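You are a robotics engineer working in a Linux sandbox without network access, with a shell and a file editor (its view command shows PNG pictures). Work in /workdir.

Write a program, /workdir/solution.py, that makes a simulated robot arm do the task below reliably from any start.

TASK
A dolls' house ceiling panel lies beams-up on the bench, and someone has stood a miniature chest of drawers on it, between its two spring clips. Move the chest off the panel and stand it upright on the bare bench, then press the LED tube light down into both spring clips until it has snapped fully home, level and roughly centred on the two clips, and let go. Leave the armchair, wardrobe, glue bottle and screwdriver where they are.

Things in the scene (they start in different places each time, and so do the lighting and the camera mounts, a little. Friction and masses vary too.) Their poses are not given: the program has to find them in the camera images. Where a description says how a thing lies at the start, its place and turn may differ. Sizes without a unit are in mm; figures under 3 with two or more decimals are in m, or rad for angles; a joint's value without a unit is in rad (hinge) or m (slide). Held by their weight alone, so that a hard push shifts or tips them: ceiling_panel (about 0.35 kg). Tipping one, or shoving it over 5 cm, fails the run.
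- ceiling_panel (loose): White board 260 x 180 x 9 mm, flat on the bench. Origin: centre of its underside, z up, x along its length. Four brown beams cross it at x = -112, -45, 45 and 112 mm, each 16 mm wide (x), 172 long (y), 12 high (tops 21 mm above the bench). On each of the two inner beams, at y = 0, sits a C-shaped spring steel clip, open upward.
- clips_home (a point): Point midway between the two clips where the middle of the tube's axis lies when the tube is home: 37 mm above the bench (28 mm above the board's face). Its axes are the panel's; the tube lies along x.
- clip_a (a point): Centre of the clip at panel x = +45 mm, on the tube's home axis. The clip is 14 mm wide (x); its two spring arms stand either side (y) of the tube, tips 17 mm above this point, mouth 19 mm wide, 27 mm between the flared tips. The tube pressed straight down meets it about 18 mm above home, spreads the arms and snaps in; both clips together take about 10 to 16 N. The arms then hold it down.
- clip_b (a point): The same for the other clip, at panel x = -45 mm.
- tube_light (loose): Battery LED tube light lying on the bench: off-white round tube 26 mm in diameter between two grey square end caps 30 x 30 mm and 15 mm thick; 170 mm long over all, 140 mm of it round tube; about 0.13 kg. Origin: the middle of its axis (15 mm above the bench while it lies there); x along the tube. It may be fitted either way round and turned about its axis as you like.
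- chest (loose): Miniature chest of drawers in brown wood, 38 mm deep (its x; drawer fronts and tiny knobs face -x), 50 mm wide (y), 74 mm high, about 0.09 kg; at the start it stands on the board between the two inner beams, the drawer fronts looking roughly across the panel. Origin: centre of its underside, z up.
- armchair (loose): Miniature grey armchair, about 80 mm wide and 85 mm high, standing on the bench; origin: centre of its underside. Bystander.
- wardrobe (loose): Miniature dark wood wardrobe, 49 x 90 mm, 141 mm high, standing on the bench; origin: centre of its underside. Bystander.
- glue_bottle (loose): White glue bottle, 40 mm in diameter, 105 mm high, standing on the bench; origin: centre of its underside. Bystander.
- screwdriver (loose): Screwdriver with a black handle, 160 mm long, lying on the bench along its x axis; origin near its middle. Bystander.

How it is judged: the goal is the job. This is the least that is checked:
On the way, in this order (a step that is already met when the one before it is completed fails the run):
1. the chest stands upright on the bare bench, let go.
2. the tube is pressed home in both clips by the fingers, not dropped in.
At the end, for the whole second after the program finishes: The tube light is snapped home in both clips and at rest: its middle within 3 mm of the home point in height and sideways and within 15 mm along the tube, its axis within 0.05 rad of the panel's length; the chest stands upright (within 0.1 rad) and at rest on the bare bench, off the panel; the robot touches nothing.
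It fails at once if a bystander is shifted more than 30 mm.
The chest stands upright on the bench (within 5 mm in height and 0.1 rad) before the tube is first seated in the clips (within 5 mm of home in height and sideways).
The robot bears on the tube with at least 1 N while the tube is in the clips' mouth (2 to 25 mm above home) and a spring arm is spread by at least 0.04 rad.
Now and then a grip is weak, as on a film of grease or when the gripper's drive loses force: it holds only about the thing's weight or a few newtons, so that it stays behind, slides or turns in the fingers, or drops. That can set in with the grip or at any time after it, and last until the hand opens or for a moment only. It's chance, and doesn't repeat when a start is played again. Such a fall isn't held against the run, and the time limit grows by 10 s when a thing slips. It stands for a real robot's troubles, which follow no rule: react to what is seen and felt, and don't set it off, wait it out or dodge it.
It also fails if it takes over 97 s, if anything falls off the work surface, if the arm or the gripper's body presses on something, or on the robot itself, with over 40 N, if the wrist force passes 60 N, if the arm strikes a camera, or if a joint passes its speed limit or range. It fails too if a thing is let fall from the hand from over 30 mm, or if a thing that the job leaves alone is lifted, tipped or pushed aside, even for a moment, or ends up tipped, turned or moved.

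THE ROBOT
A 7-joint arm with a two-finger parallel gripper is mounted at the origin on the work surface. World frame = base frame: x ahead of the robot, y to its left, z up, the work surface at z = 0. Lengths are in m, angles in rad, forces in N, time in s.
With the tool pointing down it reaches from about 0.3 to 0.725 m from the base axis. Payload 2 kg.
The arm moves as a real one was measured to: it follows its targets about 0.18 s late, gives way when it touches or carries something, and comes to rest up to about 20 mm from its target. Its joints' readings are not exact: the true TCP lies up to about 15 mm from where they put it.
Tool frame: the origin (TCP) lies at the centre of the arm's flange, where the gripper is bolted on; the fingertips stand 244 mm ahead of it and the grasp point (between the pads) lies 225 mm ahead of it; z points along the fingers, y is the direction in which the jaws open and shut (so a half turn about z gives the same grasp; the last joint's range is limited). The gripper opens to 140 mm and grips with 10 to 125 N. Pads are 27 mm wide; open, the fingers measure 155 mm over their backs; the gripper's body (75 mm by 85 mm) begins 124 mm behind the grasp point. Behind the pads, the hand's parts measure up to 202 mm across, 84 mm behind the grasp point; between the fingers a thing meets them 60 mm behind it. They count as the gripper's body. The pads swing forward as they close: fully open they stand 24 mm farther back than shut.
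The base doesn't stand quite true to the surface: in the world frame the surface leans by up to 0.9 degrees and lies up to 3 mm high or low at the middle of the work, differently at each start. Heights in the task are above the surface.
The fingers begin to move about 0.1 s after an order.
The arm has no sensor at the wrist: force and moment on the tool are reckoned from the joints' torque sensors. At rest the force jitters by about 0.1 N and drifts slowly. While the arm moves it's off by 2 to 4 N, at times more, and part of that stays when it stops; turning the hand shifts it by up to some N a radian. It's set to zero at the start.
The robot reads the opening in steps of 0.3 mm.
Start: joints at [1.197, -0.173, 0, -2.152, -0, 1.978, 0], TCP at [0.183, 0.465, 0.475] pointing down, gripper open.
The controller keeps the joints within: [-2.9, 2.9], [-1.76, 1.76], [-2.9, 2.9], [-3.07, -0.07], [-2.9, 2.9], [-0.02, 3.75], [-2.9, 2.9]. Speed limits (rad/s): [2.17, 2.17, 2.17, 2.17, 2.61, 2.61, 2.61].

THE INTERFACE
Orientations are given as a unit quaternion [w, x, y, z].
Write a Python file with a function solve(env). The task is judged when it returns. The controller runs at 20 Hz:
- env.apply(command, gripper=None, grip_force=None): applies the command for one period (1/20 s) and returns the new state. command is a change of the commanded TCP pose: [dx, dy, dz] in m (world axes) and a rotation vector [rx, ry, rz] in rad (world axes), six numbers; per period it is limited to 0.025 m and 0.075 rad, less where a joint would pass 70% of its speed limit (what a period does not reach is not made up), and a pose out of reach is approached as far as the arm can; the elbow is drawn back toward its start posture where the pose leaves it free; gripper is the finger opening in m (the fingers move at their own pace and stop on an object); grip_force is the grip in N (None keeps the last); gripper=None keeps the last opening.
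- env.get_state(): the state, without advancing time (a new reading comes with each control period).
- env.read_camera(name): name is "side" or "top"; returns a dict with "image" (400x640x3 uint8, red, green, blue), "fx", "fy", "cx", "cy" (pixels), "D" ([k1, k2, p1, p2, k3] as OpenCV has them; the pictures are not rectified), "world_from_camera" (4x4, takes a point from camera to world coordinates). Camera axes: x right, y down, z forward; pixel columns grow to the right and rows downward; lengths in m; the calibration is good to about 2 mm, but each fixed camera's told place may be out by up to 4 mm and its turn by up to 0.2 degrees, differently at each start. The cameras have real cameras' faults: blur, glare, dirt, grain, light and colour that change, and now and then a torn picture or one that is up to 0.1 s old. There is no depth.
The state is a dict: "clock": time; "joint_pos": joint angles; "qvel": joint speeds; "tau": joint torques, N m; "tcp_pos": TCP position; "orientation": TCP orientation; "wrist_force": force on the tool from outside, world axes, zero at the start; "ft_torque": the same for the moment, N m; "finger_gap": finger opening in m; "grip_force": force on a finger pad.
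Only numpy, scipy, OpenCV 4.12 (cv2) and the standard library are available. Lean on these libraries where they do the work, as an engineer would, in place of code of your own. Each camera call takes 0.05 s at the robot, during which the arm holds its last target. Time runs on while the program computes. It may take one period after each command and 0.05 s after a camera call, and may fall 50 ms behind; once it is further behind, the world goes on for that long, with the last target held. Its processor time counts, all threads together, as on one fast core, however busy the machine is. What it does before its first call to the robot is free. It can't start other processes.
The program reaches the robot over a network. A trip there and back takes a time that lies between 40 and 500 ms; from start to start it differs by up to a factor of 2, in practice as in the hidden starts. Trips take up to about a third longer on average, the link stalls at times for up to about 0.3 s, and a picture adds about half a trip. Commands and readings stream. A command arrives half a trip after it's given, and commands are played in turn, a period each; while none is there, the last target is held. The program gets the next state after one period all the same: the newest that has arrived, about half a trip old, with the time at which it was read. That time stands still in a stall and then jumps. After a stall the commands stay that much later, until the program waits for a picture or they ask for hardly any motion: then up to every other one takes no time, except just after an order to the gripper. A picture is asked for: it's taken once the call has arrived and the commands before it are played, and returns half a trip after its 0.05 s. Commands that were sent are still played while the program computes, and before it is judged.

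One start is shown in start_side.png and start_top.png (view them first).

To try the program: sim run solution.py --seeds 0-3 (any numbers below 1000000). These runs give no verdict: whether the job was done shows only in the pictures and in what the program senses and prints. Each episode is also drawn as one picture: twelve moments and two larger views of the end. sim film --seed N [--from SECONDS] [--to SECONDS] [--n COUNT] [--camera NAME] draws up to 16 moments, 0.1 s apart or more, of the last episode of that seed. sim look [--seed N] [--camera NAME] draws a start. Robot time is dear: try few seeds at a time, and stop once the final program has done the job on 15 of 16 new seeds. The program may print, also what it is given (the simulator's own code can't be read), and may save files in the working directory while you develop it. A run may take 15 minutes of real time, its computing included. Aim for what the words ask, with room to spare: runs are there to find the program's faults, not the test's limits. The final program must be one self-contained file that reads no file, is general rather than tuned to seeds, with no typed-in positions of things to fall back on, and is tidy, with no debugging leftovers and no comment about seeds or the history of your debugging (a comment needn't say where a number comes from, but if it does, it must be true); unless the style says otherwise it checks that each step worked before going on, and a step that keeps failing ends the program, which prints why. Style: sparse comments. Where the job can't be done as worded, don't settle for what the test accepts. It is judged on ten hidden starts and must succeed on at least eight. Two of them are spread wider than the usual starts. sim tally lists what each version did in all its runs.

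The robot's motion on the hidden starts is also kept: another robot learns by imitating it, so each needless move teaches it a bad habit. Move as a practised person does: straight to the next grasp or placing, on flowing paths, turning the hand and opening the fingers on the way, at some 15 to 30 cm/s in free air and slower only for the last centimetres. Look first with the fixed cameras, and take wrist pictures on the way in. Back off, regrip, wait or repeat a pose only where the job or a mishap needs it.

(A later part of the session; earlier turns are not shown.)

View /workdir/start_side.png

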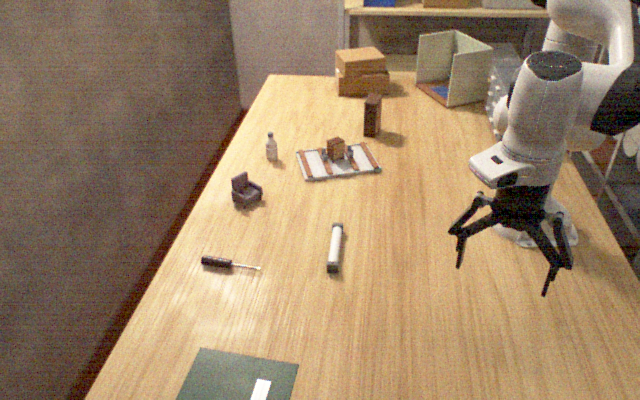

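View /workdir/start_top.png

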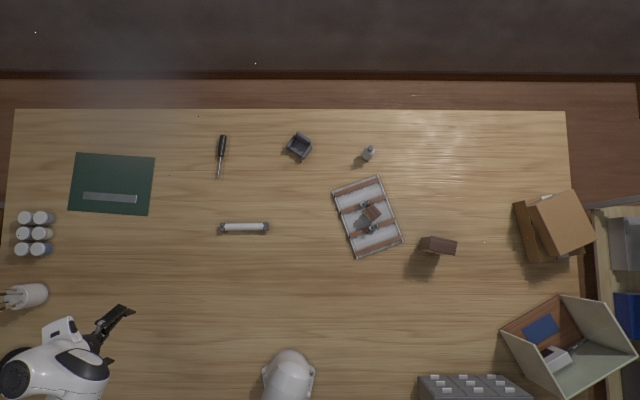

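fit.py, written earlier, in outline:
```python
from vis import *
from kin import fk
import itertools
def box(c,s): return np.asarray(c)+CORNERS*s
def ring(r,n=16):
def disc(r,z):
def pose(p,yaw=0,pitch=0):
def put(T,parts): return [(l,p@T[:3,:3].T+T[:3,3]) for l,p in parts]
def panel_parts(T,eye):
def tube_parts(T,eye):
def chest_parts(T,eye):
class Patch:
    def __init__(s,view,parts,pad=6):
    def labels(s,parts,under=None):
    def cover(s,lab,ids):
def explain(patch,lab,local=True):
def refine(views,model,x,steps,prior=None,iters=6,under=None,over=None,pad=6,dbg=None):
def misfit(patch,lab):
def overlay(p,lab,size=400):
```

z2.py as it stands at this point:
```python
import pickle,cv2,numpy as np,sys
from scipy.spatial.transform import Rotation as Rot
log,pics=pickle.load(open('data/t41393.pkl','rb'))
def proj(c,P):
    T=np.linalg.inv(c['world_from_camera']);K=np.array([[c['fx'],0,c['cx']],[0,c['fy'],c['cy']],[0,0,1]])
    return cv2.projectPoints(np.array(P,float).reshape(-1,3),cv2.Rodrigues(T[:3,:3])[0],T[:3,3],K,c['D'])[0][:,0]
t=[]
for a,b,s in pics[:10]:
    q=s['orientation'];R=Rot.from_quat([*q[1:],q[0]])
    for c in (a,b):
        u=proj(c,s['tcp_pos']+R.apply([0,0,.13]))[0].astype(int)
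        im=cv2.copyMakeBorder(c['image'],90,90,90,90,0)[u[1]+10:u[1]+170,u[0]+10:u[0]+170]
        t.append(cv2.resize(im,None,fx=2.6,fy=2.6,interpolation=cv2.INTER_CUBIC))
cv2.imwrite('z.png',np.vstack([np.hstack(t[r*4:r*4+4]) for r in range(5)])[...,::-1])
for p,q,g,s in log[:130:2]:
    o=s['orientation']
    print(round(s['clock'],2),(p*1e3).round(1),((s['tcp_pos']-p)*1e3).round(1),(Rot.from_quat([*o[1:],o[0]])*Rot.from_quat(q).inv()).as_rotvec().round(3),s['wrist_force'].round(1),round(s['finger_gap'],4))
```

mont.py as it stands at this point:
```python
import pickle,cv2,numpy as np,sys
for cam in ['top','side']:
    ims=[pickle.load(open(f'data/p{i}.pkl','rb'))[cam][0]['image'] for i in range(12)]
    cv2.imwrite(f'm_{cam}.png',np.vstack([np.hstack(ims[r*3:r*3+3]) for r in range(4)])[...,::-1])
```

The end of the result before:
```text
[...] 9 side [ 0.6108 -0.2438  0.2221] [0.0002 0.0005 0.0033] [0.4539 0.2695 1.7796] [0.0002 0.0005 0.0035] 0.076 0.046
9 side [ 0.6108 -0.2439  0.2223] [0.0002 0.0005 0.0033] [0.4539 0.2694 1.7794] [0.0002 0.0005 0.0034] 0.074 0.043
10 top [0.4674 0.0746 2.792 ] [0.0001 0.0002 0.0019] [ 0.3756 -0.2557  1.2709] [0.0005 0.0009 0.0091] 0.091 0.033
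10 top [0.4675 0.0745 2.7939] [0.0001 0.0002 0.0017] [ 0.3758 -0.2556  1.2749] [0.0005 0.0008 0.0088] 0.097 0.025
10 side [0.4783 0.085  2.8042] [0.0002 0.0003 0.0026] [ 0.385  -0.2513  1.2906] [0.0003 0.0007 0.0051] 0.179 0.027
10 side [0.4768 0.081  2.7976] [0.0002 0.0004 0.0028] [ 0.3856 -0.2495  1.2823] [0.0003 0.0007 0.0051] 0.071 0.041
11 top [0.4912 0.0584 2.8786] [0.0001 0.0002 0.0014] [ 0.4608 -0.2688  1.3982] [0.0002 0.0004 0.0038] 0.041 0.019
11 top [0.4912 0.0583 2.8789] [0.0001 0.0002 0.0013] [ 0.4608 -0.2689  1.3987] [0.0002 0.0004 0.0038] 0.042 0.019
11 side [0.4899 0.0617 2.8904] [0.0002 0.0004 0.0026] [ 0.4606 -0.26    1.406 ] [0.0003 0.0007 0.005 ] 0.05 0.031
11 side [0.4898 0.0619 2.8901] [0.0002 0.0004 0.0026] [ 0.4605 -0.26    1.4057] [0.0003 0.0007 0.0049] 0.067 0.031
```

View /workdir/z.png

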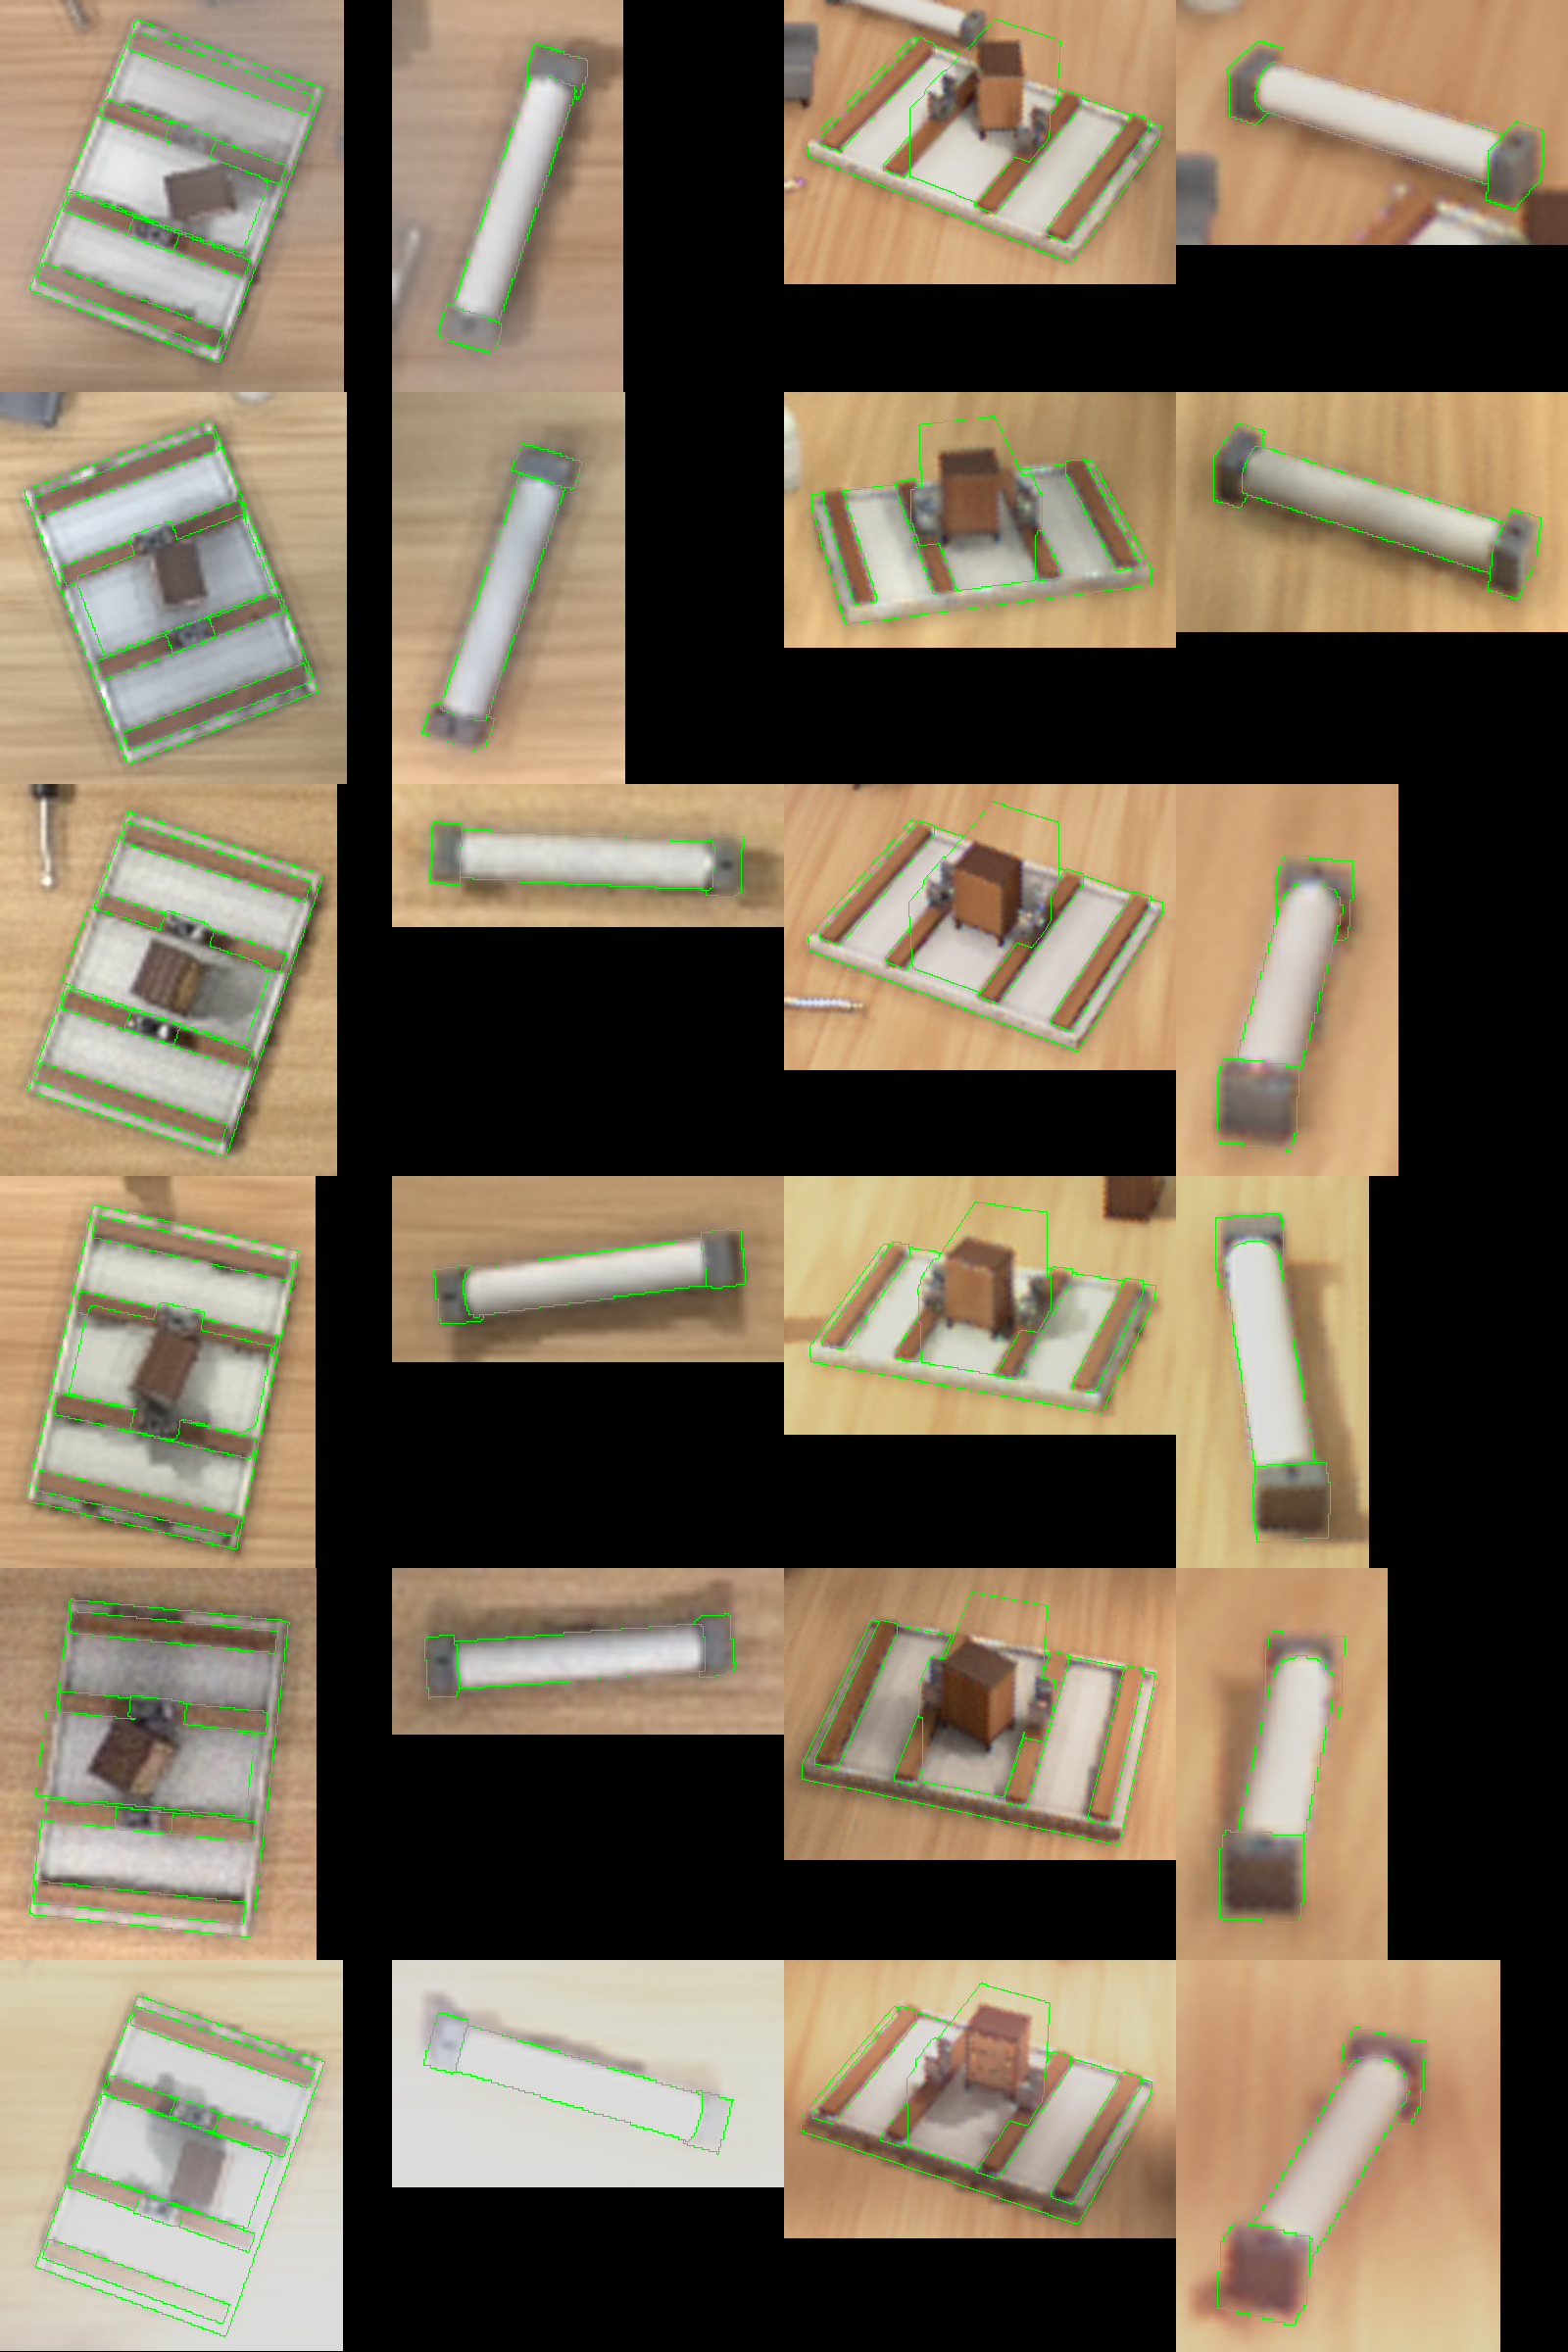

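```bash
cd /workdir; cat > hand.py <<'E'
from fit import *
import pickle,time
WHITE=10
def slab(yz,w): return np.array([(x,y,z) for y,z in yz for x in(-w/2,w/2)])
def link(a,b,t,w):
    n=np.array([b[1]-a[1],a[0]-b[0]]);n*=t/2/np.linalg.norm(n)
    return slab([a+n,a-n,b+n,b-n],w)
G0=dict(tip=72,pw=27,pt=7.5,iw=35,it=11,ow=27,ot=12,br=37.5,bl=50,by=42,bx=30,bz=85,z0=0,dy=0,dz=0,ey=31.5,ez=-3.6,fb=20,top=0)
def hand_local(gap,g=G0):
    g={k:v*1e-3 for k,v in g.items()}
    th=np.arcsin((gap/2-.0037)/.1);u=.1*np.array([np.sin(th),np.cos(th)])
    A=np.array([.0127,.0719+g['z0']]);B=A+u;C=np.array([.0306,.0654+g['z0']]);D=C+u+[-.0017+g['dy'],.0015+g['dz']]
    c,s=np.cos(th-.725),np.sin(th-.725);E=C+[c*g['ey']+s*g['ez'],-s*g['ey']+c*g['ez']]
    tip=.0719+u[1]+g['tip'];y=gap/2
    f=[link(A,B,g['it'],g['iw']),link(E,D,g['ot'],g['ow']),slab([D+[.006,0],D-[0,.006],B-[.006,0],(y+.002,B[1]+g['fb']),(y+.012,B[1]+g['fb'])],g['ow']),
       slab([(y,tip-.065),(y,tip),(y+g['pt'],tip),(y+g['pt']+.003,tip-.065)],g['pw'])]
    k=link(C,E,.016,.02);m=np.array([1,-1,1])
    body=[np.vstack([disc(g['br'],g['top']),disc(g['br'],g['bl'])]),slab([(s*y,z) for s in(-1,1) for y,z in((g['by'],.045),(g['by'],.068),(.018,g['bz']))],2*g['bx'])]
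    return [(SKIP,k),(SKIP,k*m)]+[(DARK,p) for p in body+f+[p*m for p in f]]
def hand_parts(T,gap,g=G0):
    wrist=[(WHITE,np.vstack([disc(.043,-.05),disc(.043,-.001+g['top']*1e-3)])),(SKIP,box((0,0,-.035),(.001,.001,.001)))]
    a=np.pi/4;lug=put(pose((0,0,0),-a if LUG else a),[(SKIP,box((.06,0,-.028),(.062,.07,.05)))])
    return put(T,hand_local(gap,g)+wrist+lug)
LUG=0
def shifted(T,x,v):
    T=T.copy();T[:3,3]+=v.R[:,:2]@x[:2];return T
if __name__=='__main__':
    dbg=[]
    log,pics=pickle.load(open('data/t41393.pkl','rb'))
    for a,b,s in pics:
        T=fk(s['joint_pos'])[0];v=View(b);t=time.process_time()
        x,S=refine([v],lambda x,e:hand_parts(shifted(T,x,v),s['finger_gap']),(0,0),(.002,.002),iters=12,dbg=dbg)
        print(x*1e3,np.sqrt(np.diag(S))*1e3,time.process_time()-t)
    for a,b,s in pics[:9:2]:
        T=fk(s['joint_pos'])[0];v=View(a)
        x,S=refine([v],lambda x,e:put(shifted(T,x,v),[(WHITE,disc(.04,-.185)),(DARK,disc(.03,-.19))]),(0,0),(.002,.002),iters=12,dbg=dbg)
        print(x*1e3)
    sheet(dbg,4)
E
OMP_NUM_THREADS=1 python3 hand.py
```

View /workdir/z.png

```text
[2.7911 4.1798] [0.1635 0.1939] 0.209868163
[-5.209 -1.342] [0.194  0.2121] 0.09669146699999998
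[-5.7451  0.7667] [0.1916 0.3207] 0.08795523500000002
[-7.7038 -0.571 ] [0.1955 0.3508] 0.06376671199999984
[-6.9891 -1.0573] [0.2533 0.3086] 0.09895747399999988
[-9.2075 -1.3651] [0.3156 0.3336] 0.11541411400000001
[-9.4257 -1.3315] [0.2778 0.3368] 0.06071283500000013
[-9.758  -1.2901] [0.293 0.314] 0.07388025499999995
[-10.5167  -1.1544] [0.2263 0.33  ] 0.0870814740000001
[-9.3472 -0.9536] [0.2779 0.3327] 0.09596013799999992
[-8.7314 -1.7685] [0.2634 0.3587] 0.06212121299999995
[ 0.0678 -0.7069]
[ 4.8106 -3.3286]
[ 3.2804 -1.4001]
[-3.1249  0.3694]
[ 3.8142 -1.7562]
```

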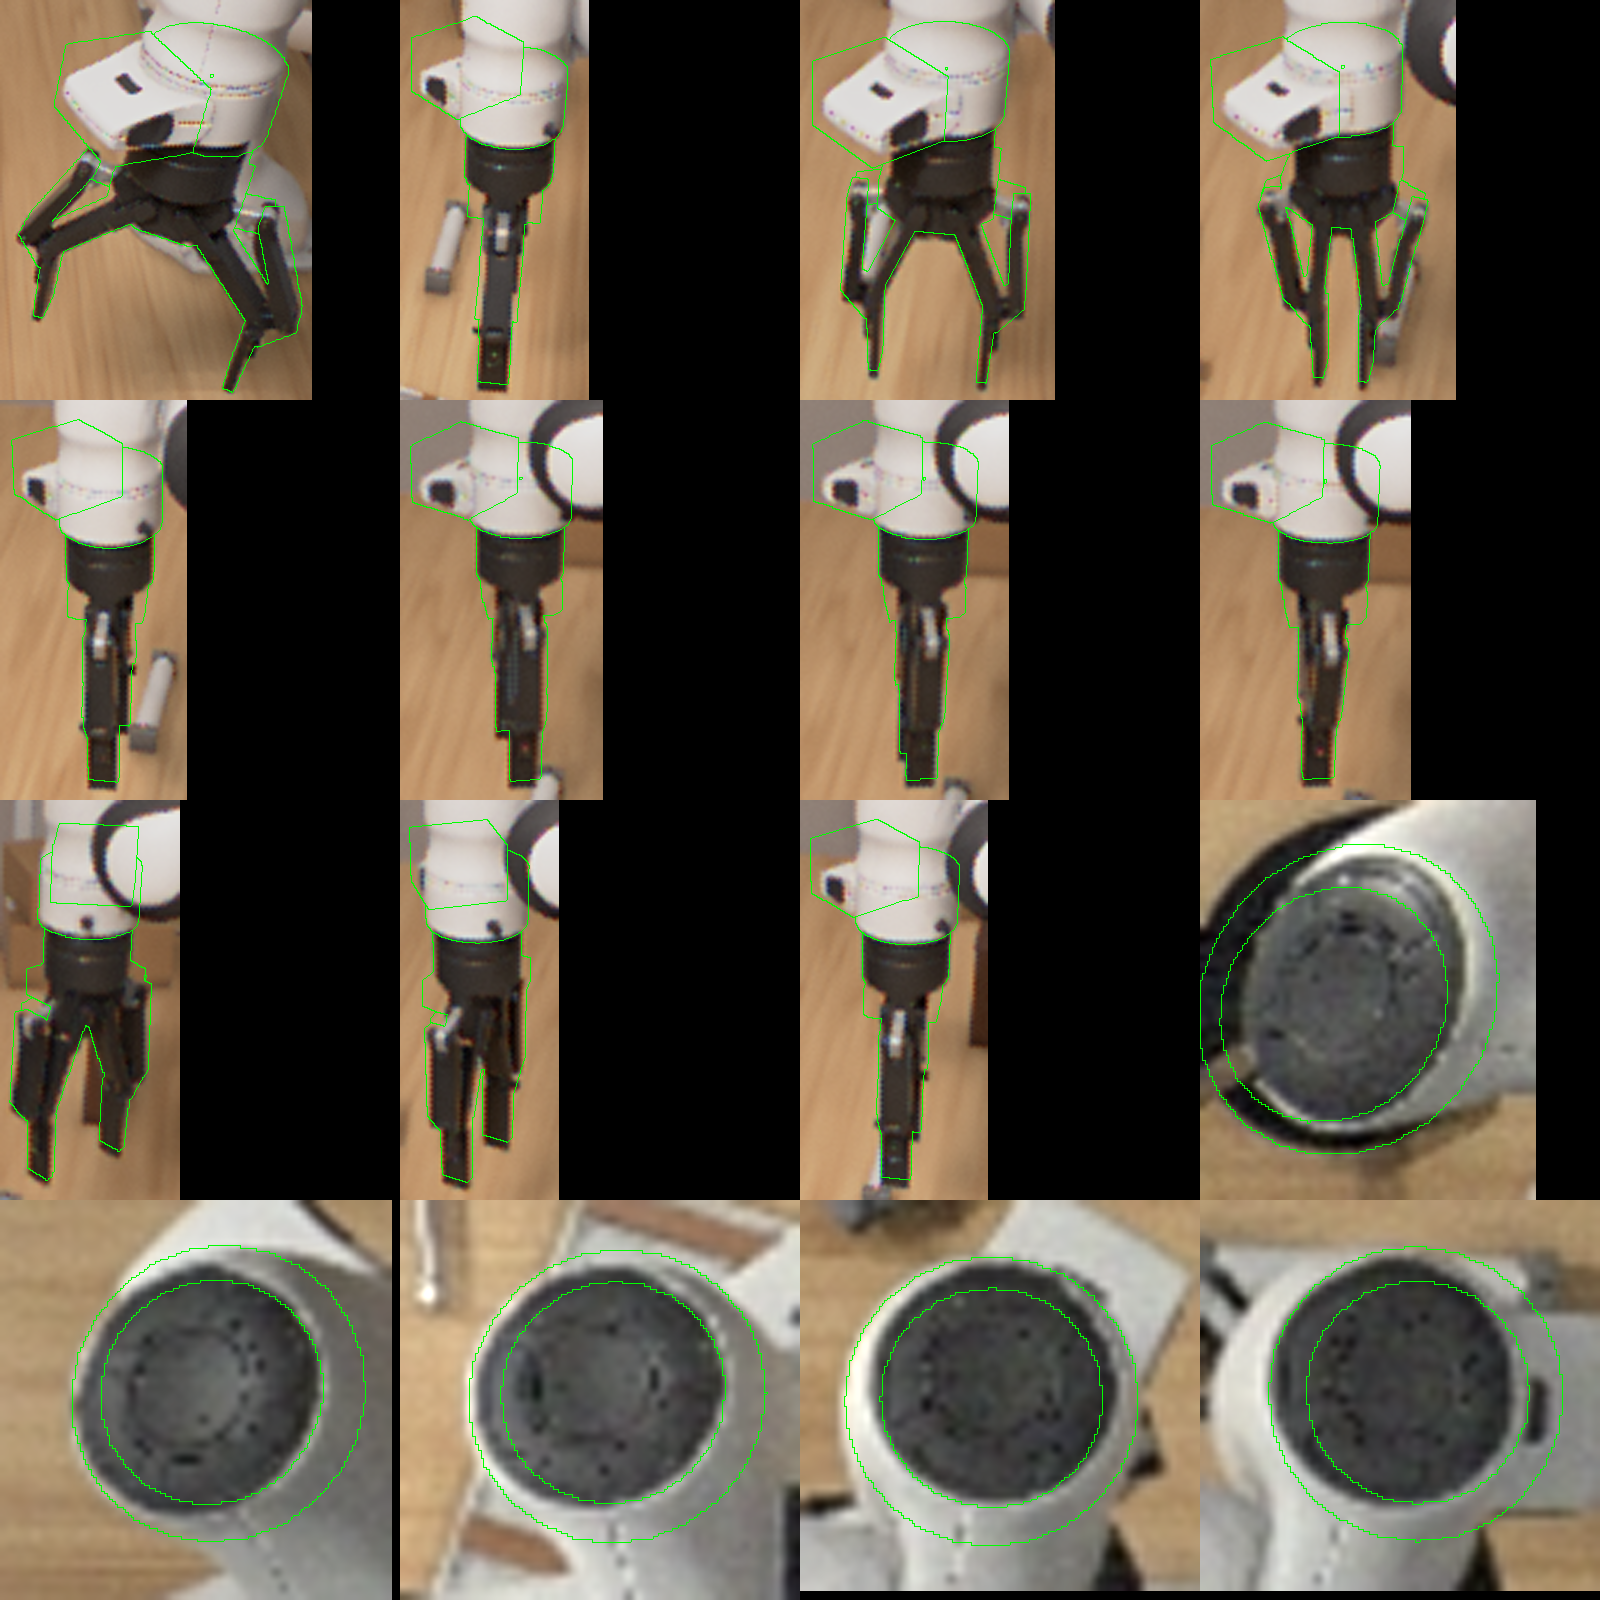

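```bash
cd /workdir; cat > dims.py <<'E'
from hand import *
import hand
data=[]
for f in('t41393','t42585'):
    for a,b,s in pickle.load(open(f'data/{f}.pkl','rb'))[1]:
        v=View(b);v.eye=v.eye.copy();data.append([v,fk(s['joint_pos'])[0],s['finger_gap'],np.zeros(2)])
g=dict(G0,bx=16);keys=[k for k in g if k not in('tip',)]
for it in range(6):
    for d in data:
        v,T,gap,x=d
        d[3],_=refine([v],lambda x,e:hand_parts(shifted(T,x,v),gap,g),x,(.002,.002),iters=10 if it==0 else 3)
    by={id(d[0].eye):d for d in data}
    def m(x,e):
        v,T,gap,s=by[id(e)];return hand_parts(shifted(T,s+x[-2:]*1e-3,v),gap,dict(g,**dict(zip(keys,x))))
    x,S=refine([d[0] for d in data],m,[g[k] for k in keys]+[0,0],[1.5]*(len(keys)+2),prior=np.full(len(keys)+2,4.),iters=3)
    g.update(zip(keys,x.round(1).tolist()));print(g,x[-2:])
    for d in data:d[3]=d[3]+x[-2:]*1e-3
pickle.dump(g,open('g.pkl','wb'))
dbg=[]
for v,T,gap,x in data[::2]:
    x,_=refine([v],lambda x,e:hand_parts(shifted(T,x,v),gap,g),x,(.002,.002),dbg=dbg);print(x*1e3)
sheet(dbg,4)
E
OMP_NUM_THREADS=1 python3 dims.py
```

View /workdir/z.png

```text
{'tip': 72, 'pw': 22.2, 'pt': 8.2, 'iw': 27.8, 'it': 8.5, 'ow': 21.6, 'ot': 10.4, 'br': 36.1, 'bl': 47.8, 'by': 35.5, 'bx': 13.2, 'bz': 94.0, 'z0': 1.5, 'dy': -0.8, 'dz': 0.0, 'ey': 27.7, 'ez': -3.8, 'fb': 12.4, 'top': -2.9} [-0.0402  2.0616]
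{'tip': 72, 'pw': 22.3, 'pt': 8.3, 'iw': 24.1, 'it': 9.5, 'ow': 21.7, 'ot': 10.0, 'br': 36.0, 'bl': 45.5, 'by': 34.6, 'bx': 14.6, 'bz': 92.5, 'z0': 0.3, 'dy': -0.5, 'dz': 0.3, 'ey': 27.8, 'ez': -2.0, 'fb': 4.4, 'top': -5.3} [-0.0553  1.4856]
{'tip': 72, 'pw': 22.3, 'pt': 8.3, 'iw': 23.6, 'it': 9.6, 'ow': 21.9, 'ot': 9.7, 'br': 36.0, 'bl': 43.9, 'by': 34.1, 'bx': 15.7, 'bz': 91.2, 'z0': -0.0, 'dy': -0.6, 'dz': 0.1, 'ey': 28.2, 'ez': -0.6, 'fb': 1.3, 'top': -7.0} [-0.0176  0.8192]
{'tip': 72, 'pw': 22.3, 'pt': 8.1, 'iw': 23.5, 'it': 9.5, 'ow': 21.8, 'ot': 9.7, 'br': 36.0, 'bl': 43.0, 'by': 33.6, 'bx': 15.9, 'bz': 91.2, 'z0': 0.2, 'dy': -0.6, 'dz': -0.2, 'ey': 28.5, 'ez': 0.3, 'fb': 0.8, 'top': -7.9} [0.0004 0.274 ]
{'tip': 72, 'pw': 22.4, 'pt': 8.0, 'iw': 23.5, 'it': 9.5, 'ow': 21.8, 'ot': 9.7, 'br': 36.0, 'bl': 42.6, 'by': 33.6, 'bx': 15.9, 'bz': 91.6, 'z0': 0.8, 'dy': -0.6, 'dz': -0.4, 'ey': 28.4, 'ez': 0.1, 'fb': 0.4, 'top': -8.4} [ 0.0113 -0.0037]
{'tip': 72, 'pw': 22.4, 'pt': 8.0, 'iw': 23.3, 'it': 9.6, 'ow': 21.7, 'ot': 9.7, 'br': 36.0, 'bl': 42.3, 'by': 33.8, 'bx': 15.9, 'bz': 92.2, 'z0': 1.5, 'dy': -0.7, 'dz': -0.7, 'ey': 28.4, 'ez': 0.3, 'fb': 0.1, 'top': -8.7} [ 0.021  -0.1075]
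[1.4903 6.6351]
[-5.6157  7.3921]
[-7.3309  6.2604]
[-9.9815  6.1259]
[-10.6694   5.792 ]
[-8.7231  5.9856]
[1.9761 3.5149]
[-0.1683  4.7955]
[-1.9645  3.5081]
[-1.9084  3.6918]
[-1.3811  4.1731]
```

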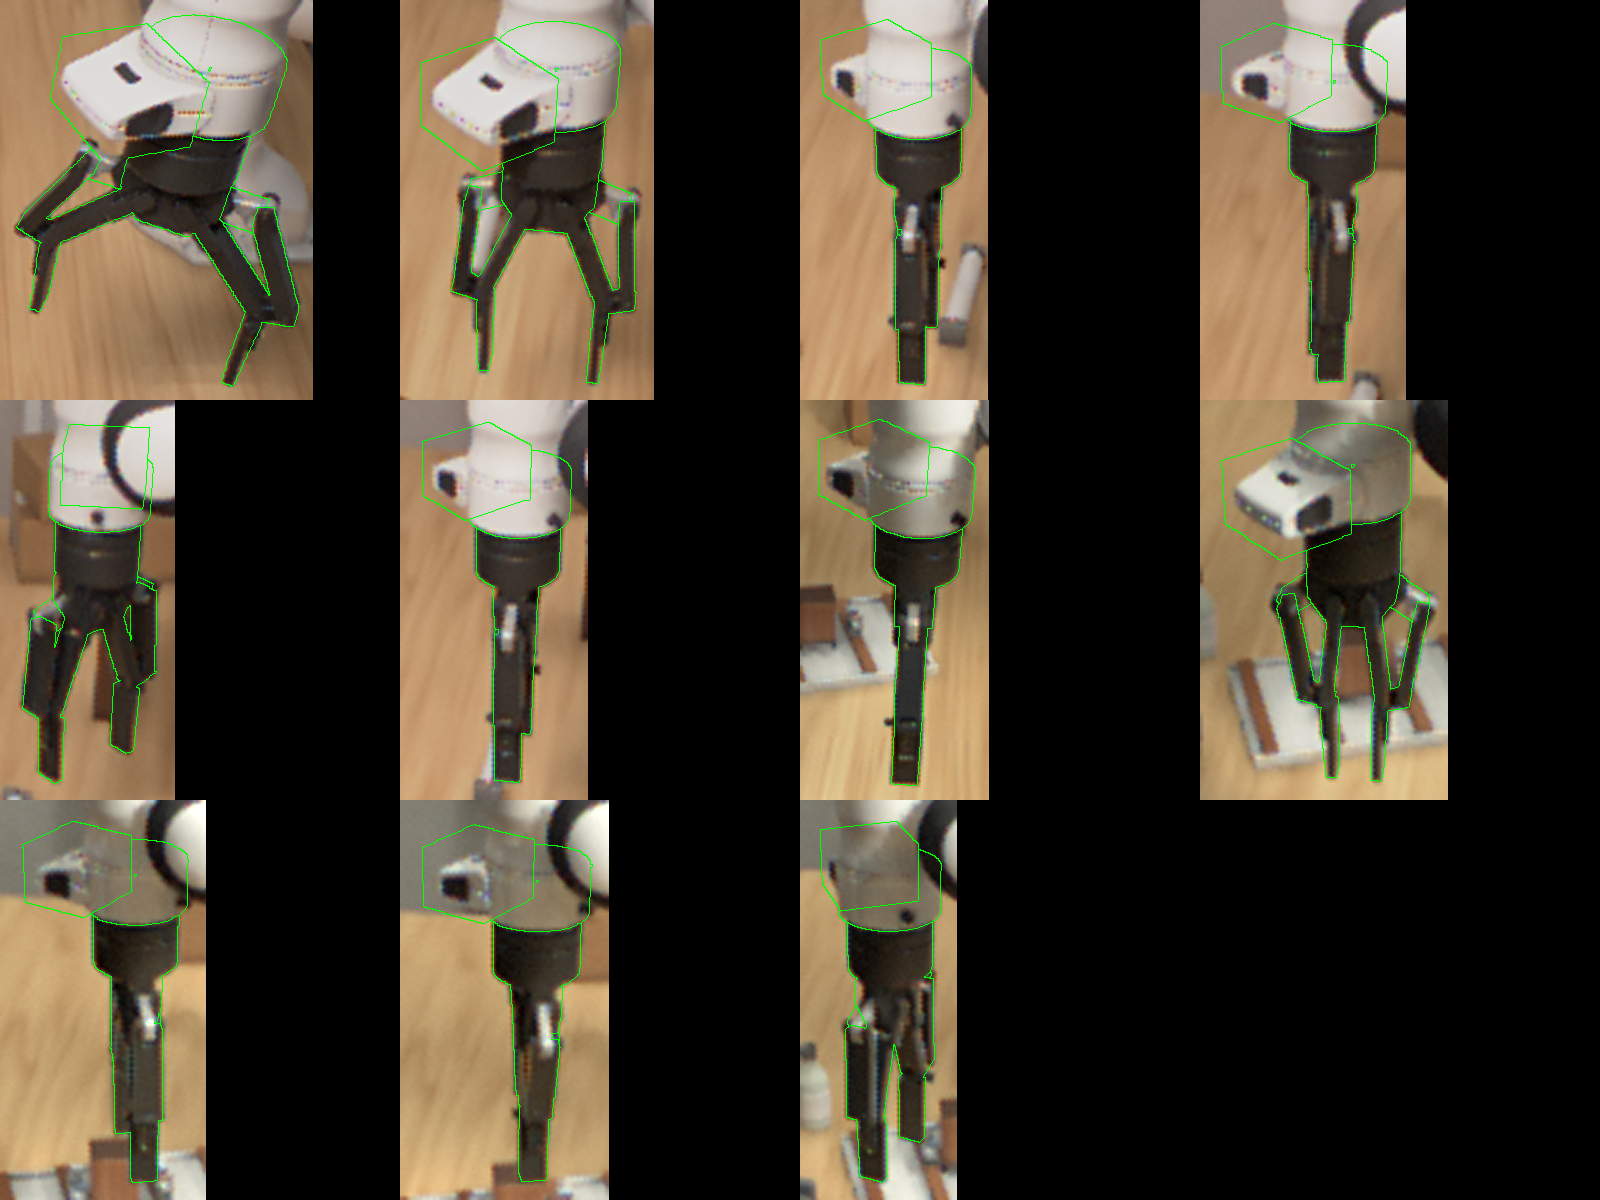

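```bash
cd /workdir; cat > cap.py <<'E'
from hand import *
g=pickle.load(open('g.pkl','rb'))
def capT(q): return fk(np.r_[q[:6],0])[0]
def cap_parts(T,r=.033,z=-.19): return put(T,[(SKIP,disc(r+.016,z)),(WHITE,disc(r+.009,z)),(DARK,disc(r,z))])
if __name__=='__main__':
  dbg=[];X=[]
  for i in range(12):
    d=pickle.load(open(f'data/p{i}.pkl','rb'));s=d['s'];v=View(d['side'][0]);T=fk(s['joint_pos'])[0]
    x,_=refine([v],lambda x,e:hand_parts(shifted(T,x,v),.14,g),(0,0),(.002,.002),iters=15)
    y,_=refine([v],lambda x,e:cap_parts(shifted(T,x,v),x[2]),(*x,.033),(.002,.002,.001),iters=15,dbg=dbg if i<4 else None)
    v=View(d['top'][0])
    z,_=refine([v],lambda x,e:cap_parts(shifted(T,x,v),x[2]),(0,0,.033),(.002,.002,.001),iters=15,dbg=dbg if i<4 else None)
    X.append(np.r_[x,y,z]*1e3);print(X[-1].round(1))
  print(np.mean(X,0),np.std(X,0))
  for f in('t41393','t42585'):
    for k,(a,b,s) in enumerate(pickle.load(open(f'data/{f}.pkl','rb'))[1]):
        T=fk(s['joint_pos'])[0];v=View(a)
        z,_=refine([v],lambda x,e:cap_parts(shifted(T,x,v),x[2]),(0,0,.033),(.002,.002,.001),iters=15,dbg=dbg if k%3==1 else None)
        v=View(b);x,_=refine([v],lambda x,e:hand_parts(shifted(T,x,v),s['finger_gap'],g),(0,.004),(.002,.002),iters=15)
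        print(T[:3,3].round(2),(z*1e3).round(1),(x*1e3).round(1))
  sheet(dbg,4)
E
OMP_NUM_THREADS=1 python3 cap.py
```

View /workdir/z.png

```text
[ 7.4  4.  -1.8 11.2 34.1  2.6 -2.6 31.4]
[ 8.3  2.7  4.3  7.7 32.3  6.5 -2.1 32.2]
[ 6.5  3.8  5.3  9.8 28.2 -0.8  1.8 32.1]
[ 5.2  4.2 -1.   6.9 21.6  2.2 -2.8 35.3]
[ 1.3  6.5 -6.8 12.9 36.1 -2.6  3.4 32.3]
[ 6.7  2.7  3.3  9.2 29.7  1.7 -1.6 34.6]
[ 7.2  2.5  2.   6.1 32.3  0.2  0.1 33. ]
[ 8.5 -0.4  5.9  2.4 17.9  4.  -2.2 33.1]
[ 7.4  4.7  6.7  7.7 26.1  3.9  0.3 28. ]
[ 4.1  7.4 -5.  14.2 33.7  3.5 -4.1 29.5]
[ 3.7  0.2 -1.6  1.1 20.4  3.3  2.1 33.2]
[ 8.1  5.6 -1.2 10.7 34.8  6.6 -3.7 31. ]
[ 6.2049  3.6531  0.8284  8.3279 28.8992  2.5951 -0.9548 32.141 ] [2.1027 2.2014 4.1972 3.7329 5.8791 2.6064 2.3323 1.9248]
[0.18 0.47 0.47] [-2.4  3.4 32.4] [1.4 6.5]
[0.44 0.2  0.4 ] [ 1.1 -2.6 33.1] [-4.9  6. ]
[0.44 0.2  0.4 ] [ 0.9 -2.5 33.3] [-5.6  7.2]
[0.54 0.1  0.38] [-0.6 -2.5 32.8] [-7.8  6.7]
[0.55 0.1  0.38] [-0.3 -2.4 32.9] [-7.3  6.3]
[ 0.55 -0.1   0.38] [-1.9 -3.5 33.1] [-10.    5.8]
[ 0.55 -0.1   0.38] [-2.2 -3.7 33.2] [-10.    6.2]
[ 0.55 -0.1   0.38] [-2.  -3.6 33.2] [-10.3   6.1]
[ 0.46 -0.15  0.38] [-2.5 -4.4 33.4] [-10.7   5.8]
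[0.62 0.   0.39] [-1.  -2.5 32.8] [-9.2  6.4]
[0.5  0.   0.38] [-0.8 -3.  32.8] [-8.6  6. ]
[0.18 0.47 0.47] [-0.8  1.8 32.1] [6.7 3.9]
[0.44 0.2  0.4 ] [-3.   2.6 32.6] [2.  3.5]
[0.44 0.2  0.4 ] [-3.4  3.  32.9] [1.7 5.3]
[0.54 0.1  0.38] [-4.6  4.1 32.6] [-0.1  4.8]
[0.55 0.1  0.38] [-4.8  4.  32.7] [-0.   4.1]
[ 0.55 -0.1   0.38] [-7.3  3.3 33.1] [-2.   3.5]
[ 0.55 -0.1   0.38] [-7.3  3.2 33.1] [-1.8  3.8]
[ 0.55 -0.1   0.38] [-7.3  3.3 33. ] [-1.9  3.8]
[ 0.46 -0.15  0.38] [-7.7  2.3 33. ] [-2.   3.4]
[0.62 0.   0.39] [-5.7  4.1 33. ] [-1.4  4.2]
[0.5  0.   0.38] [-5.8  3.  33.4] [-0.6  3.8]
```

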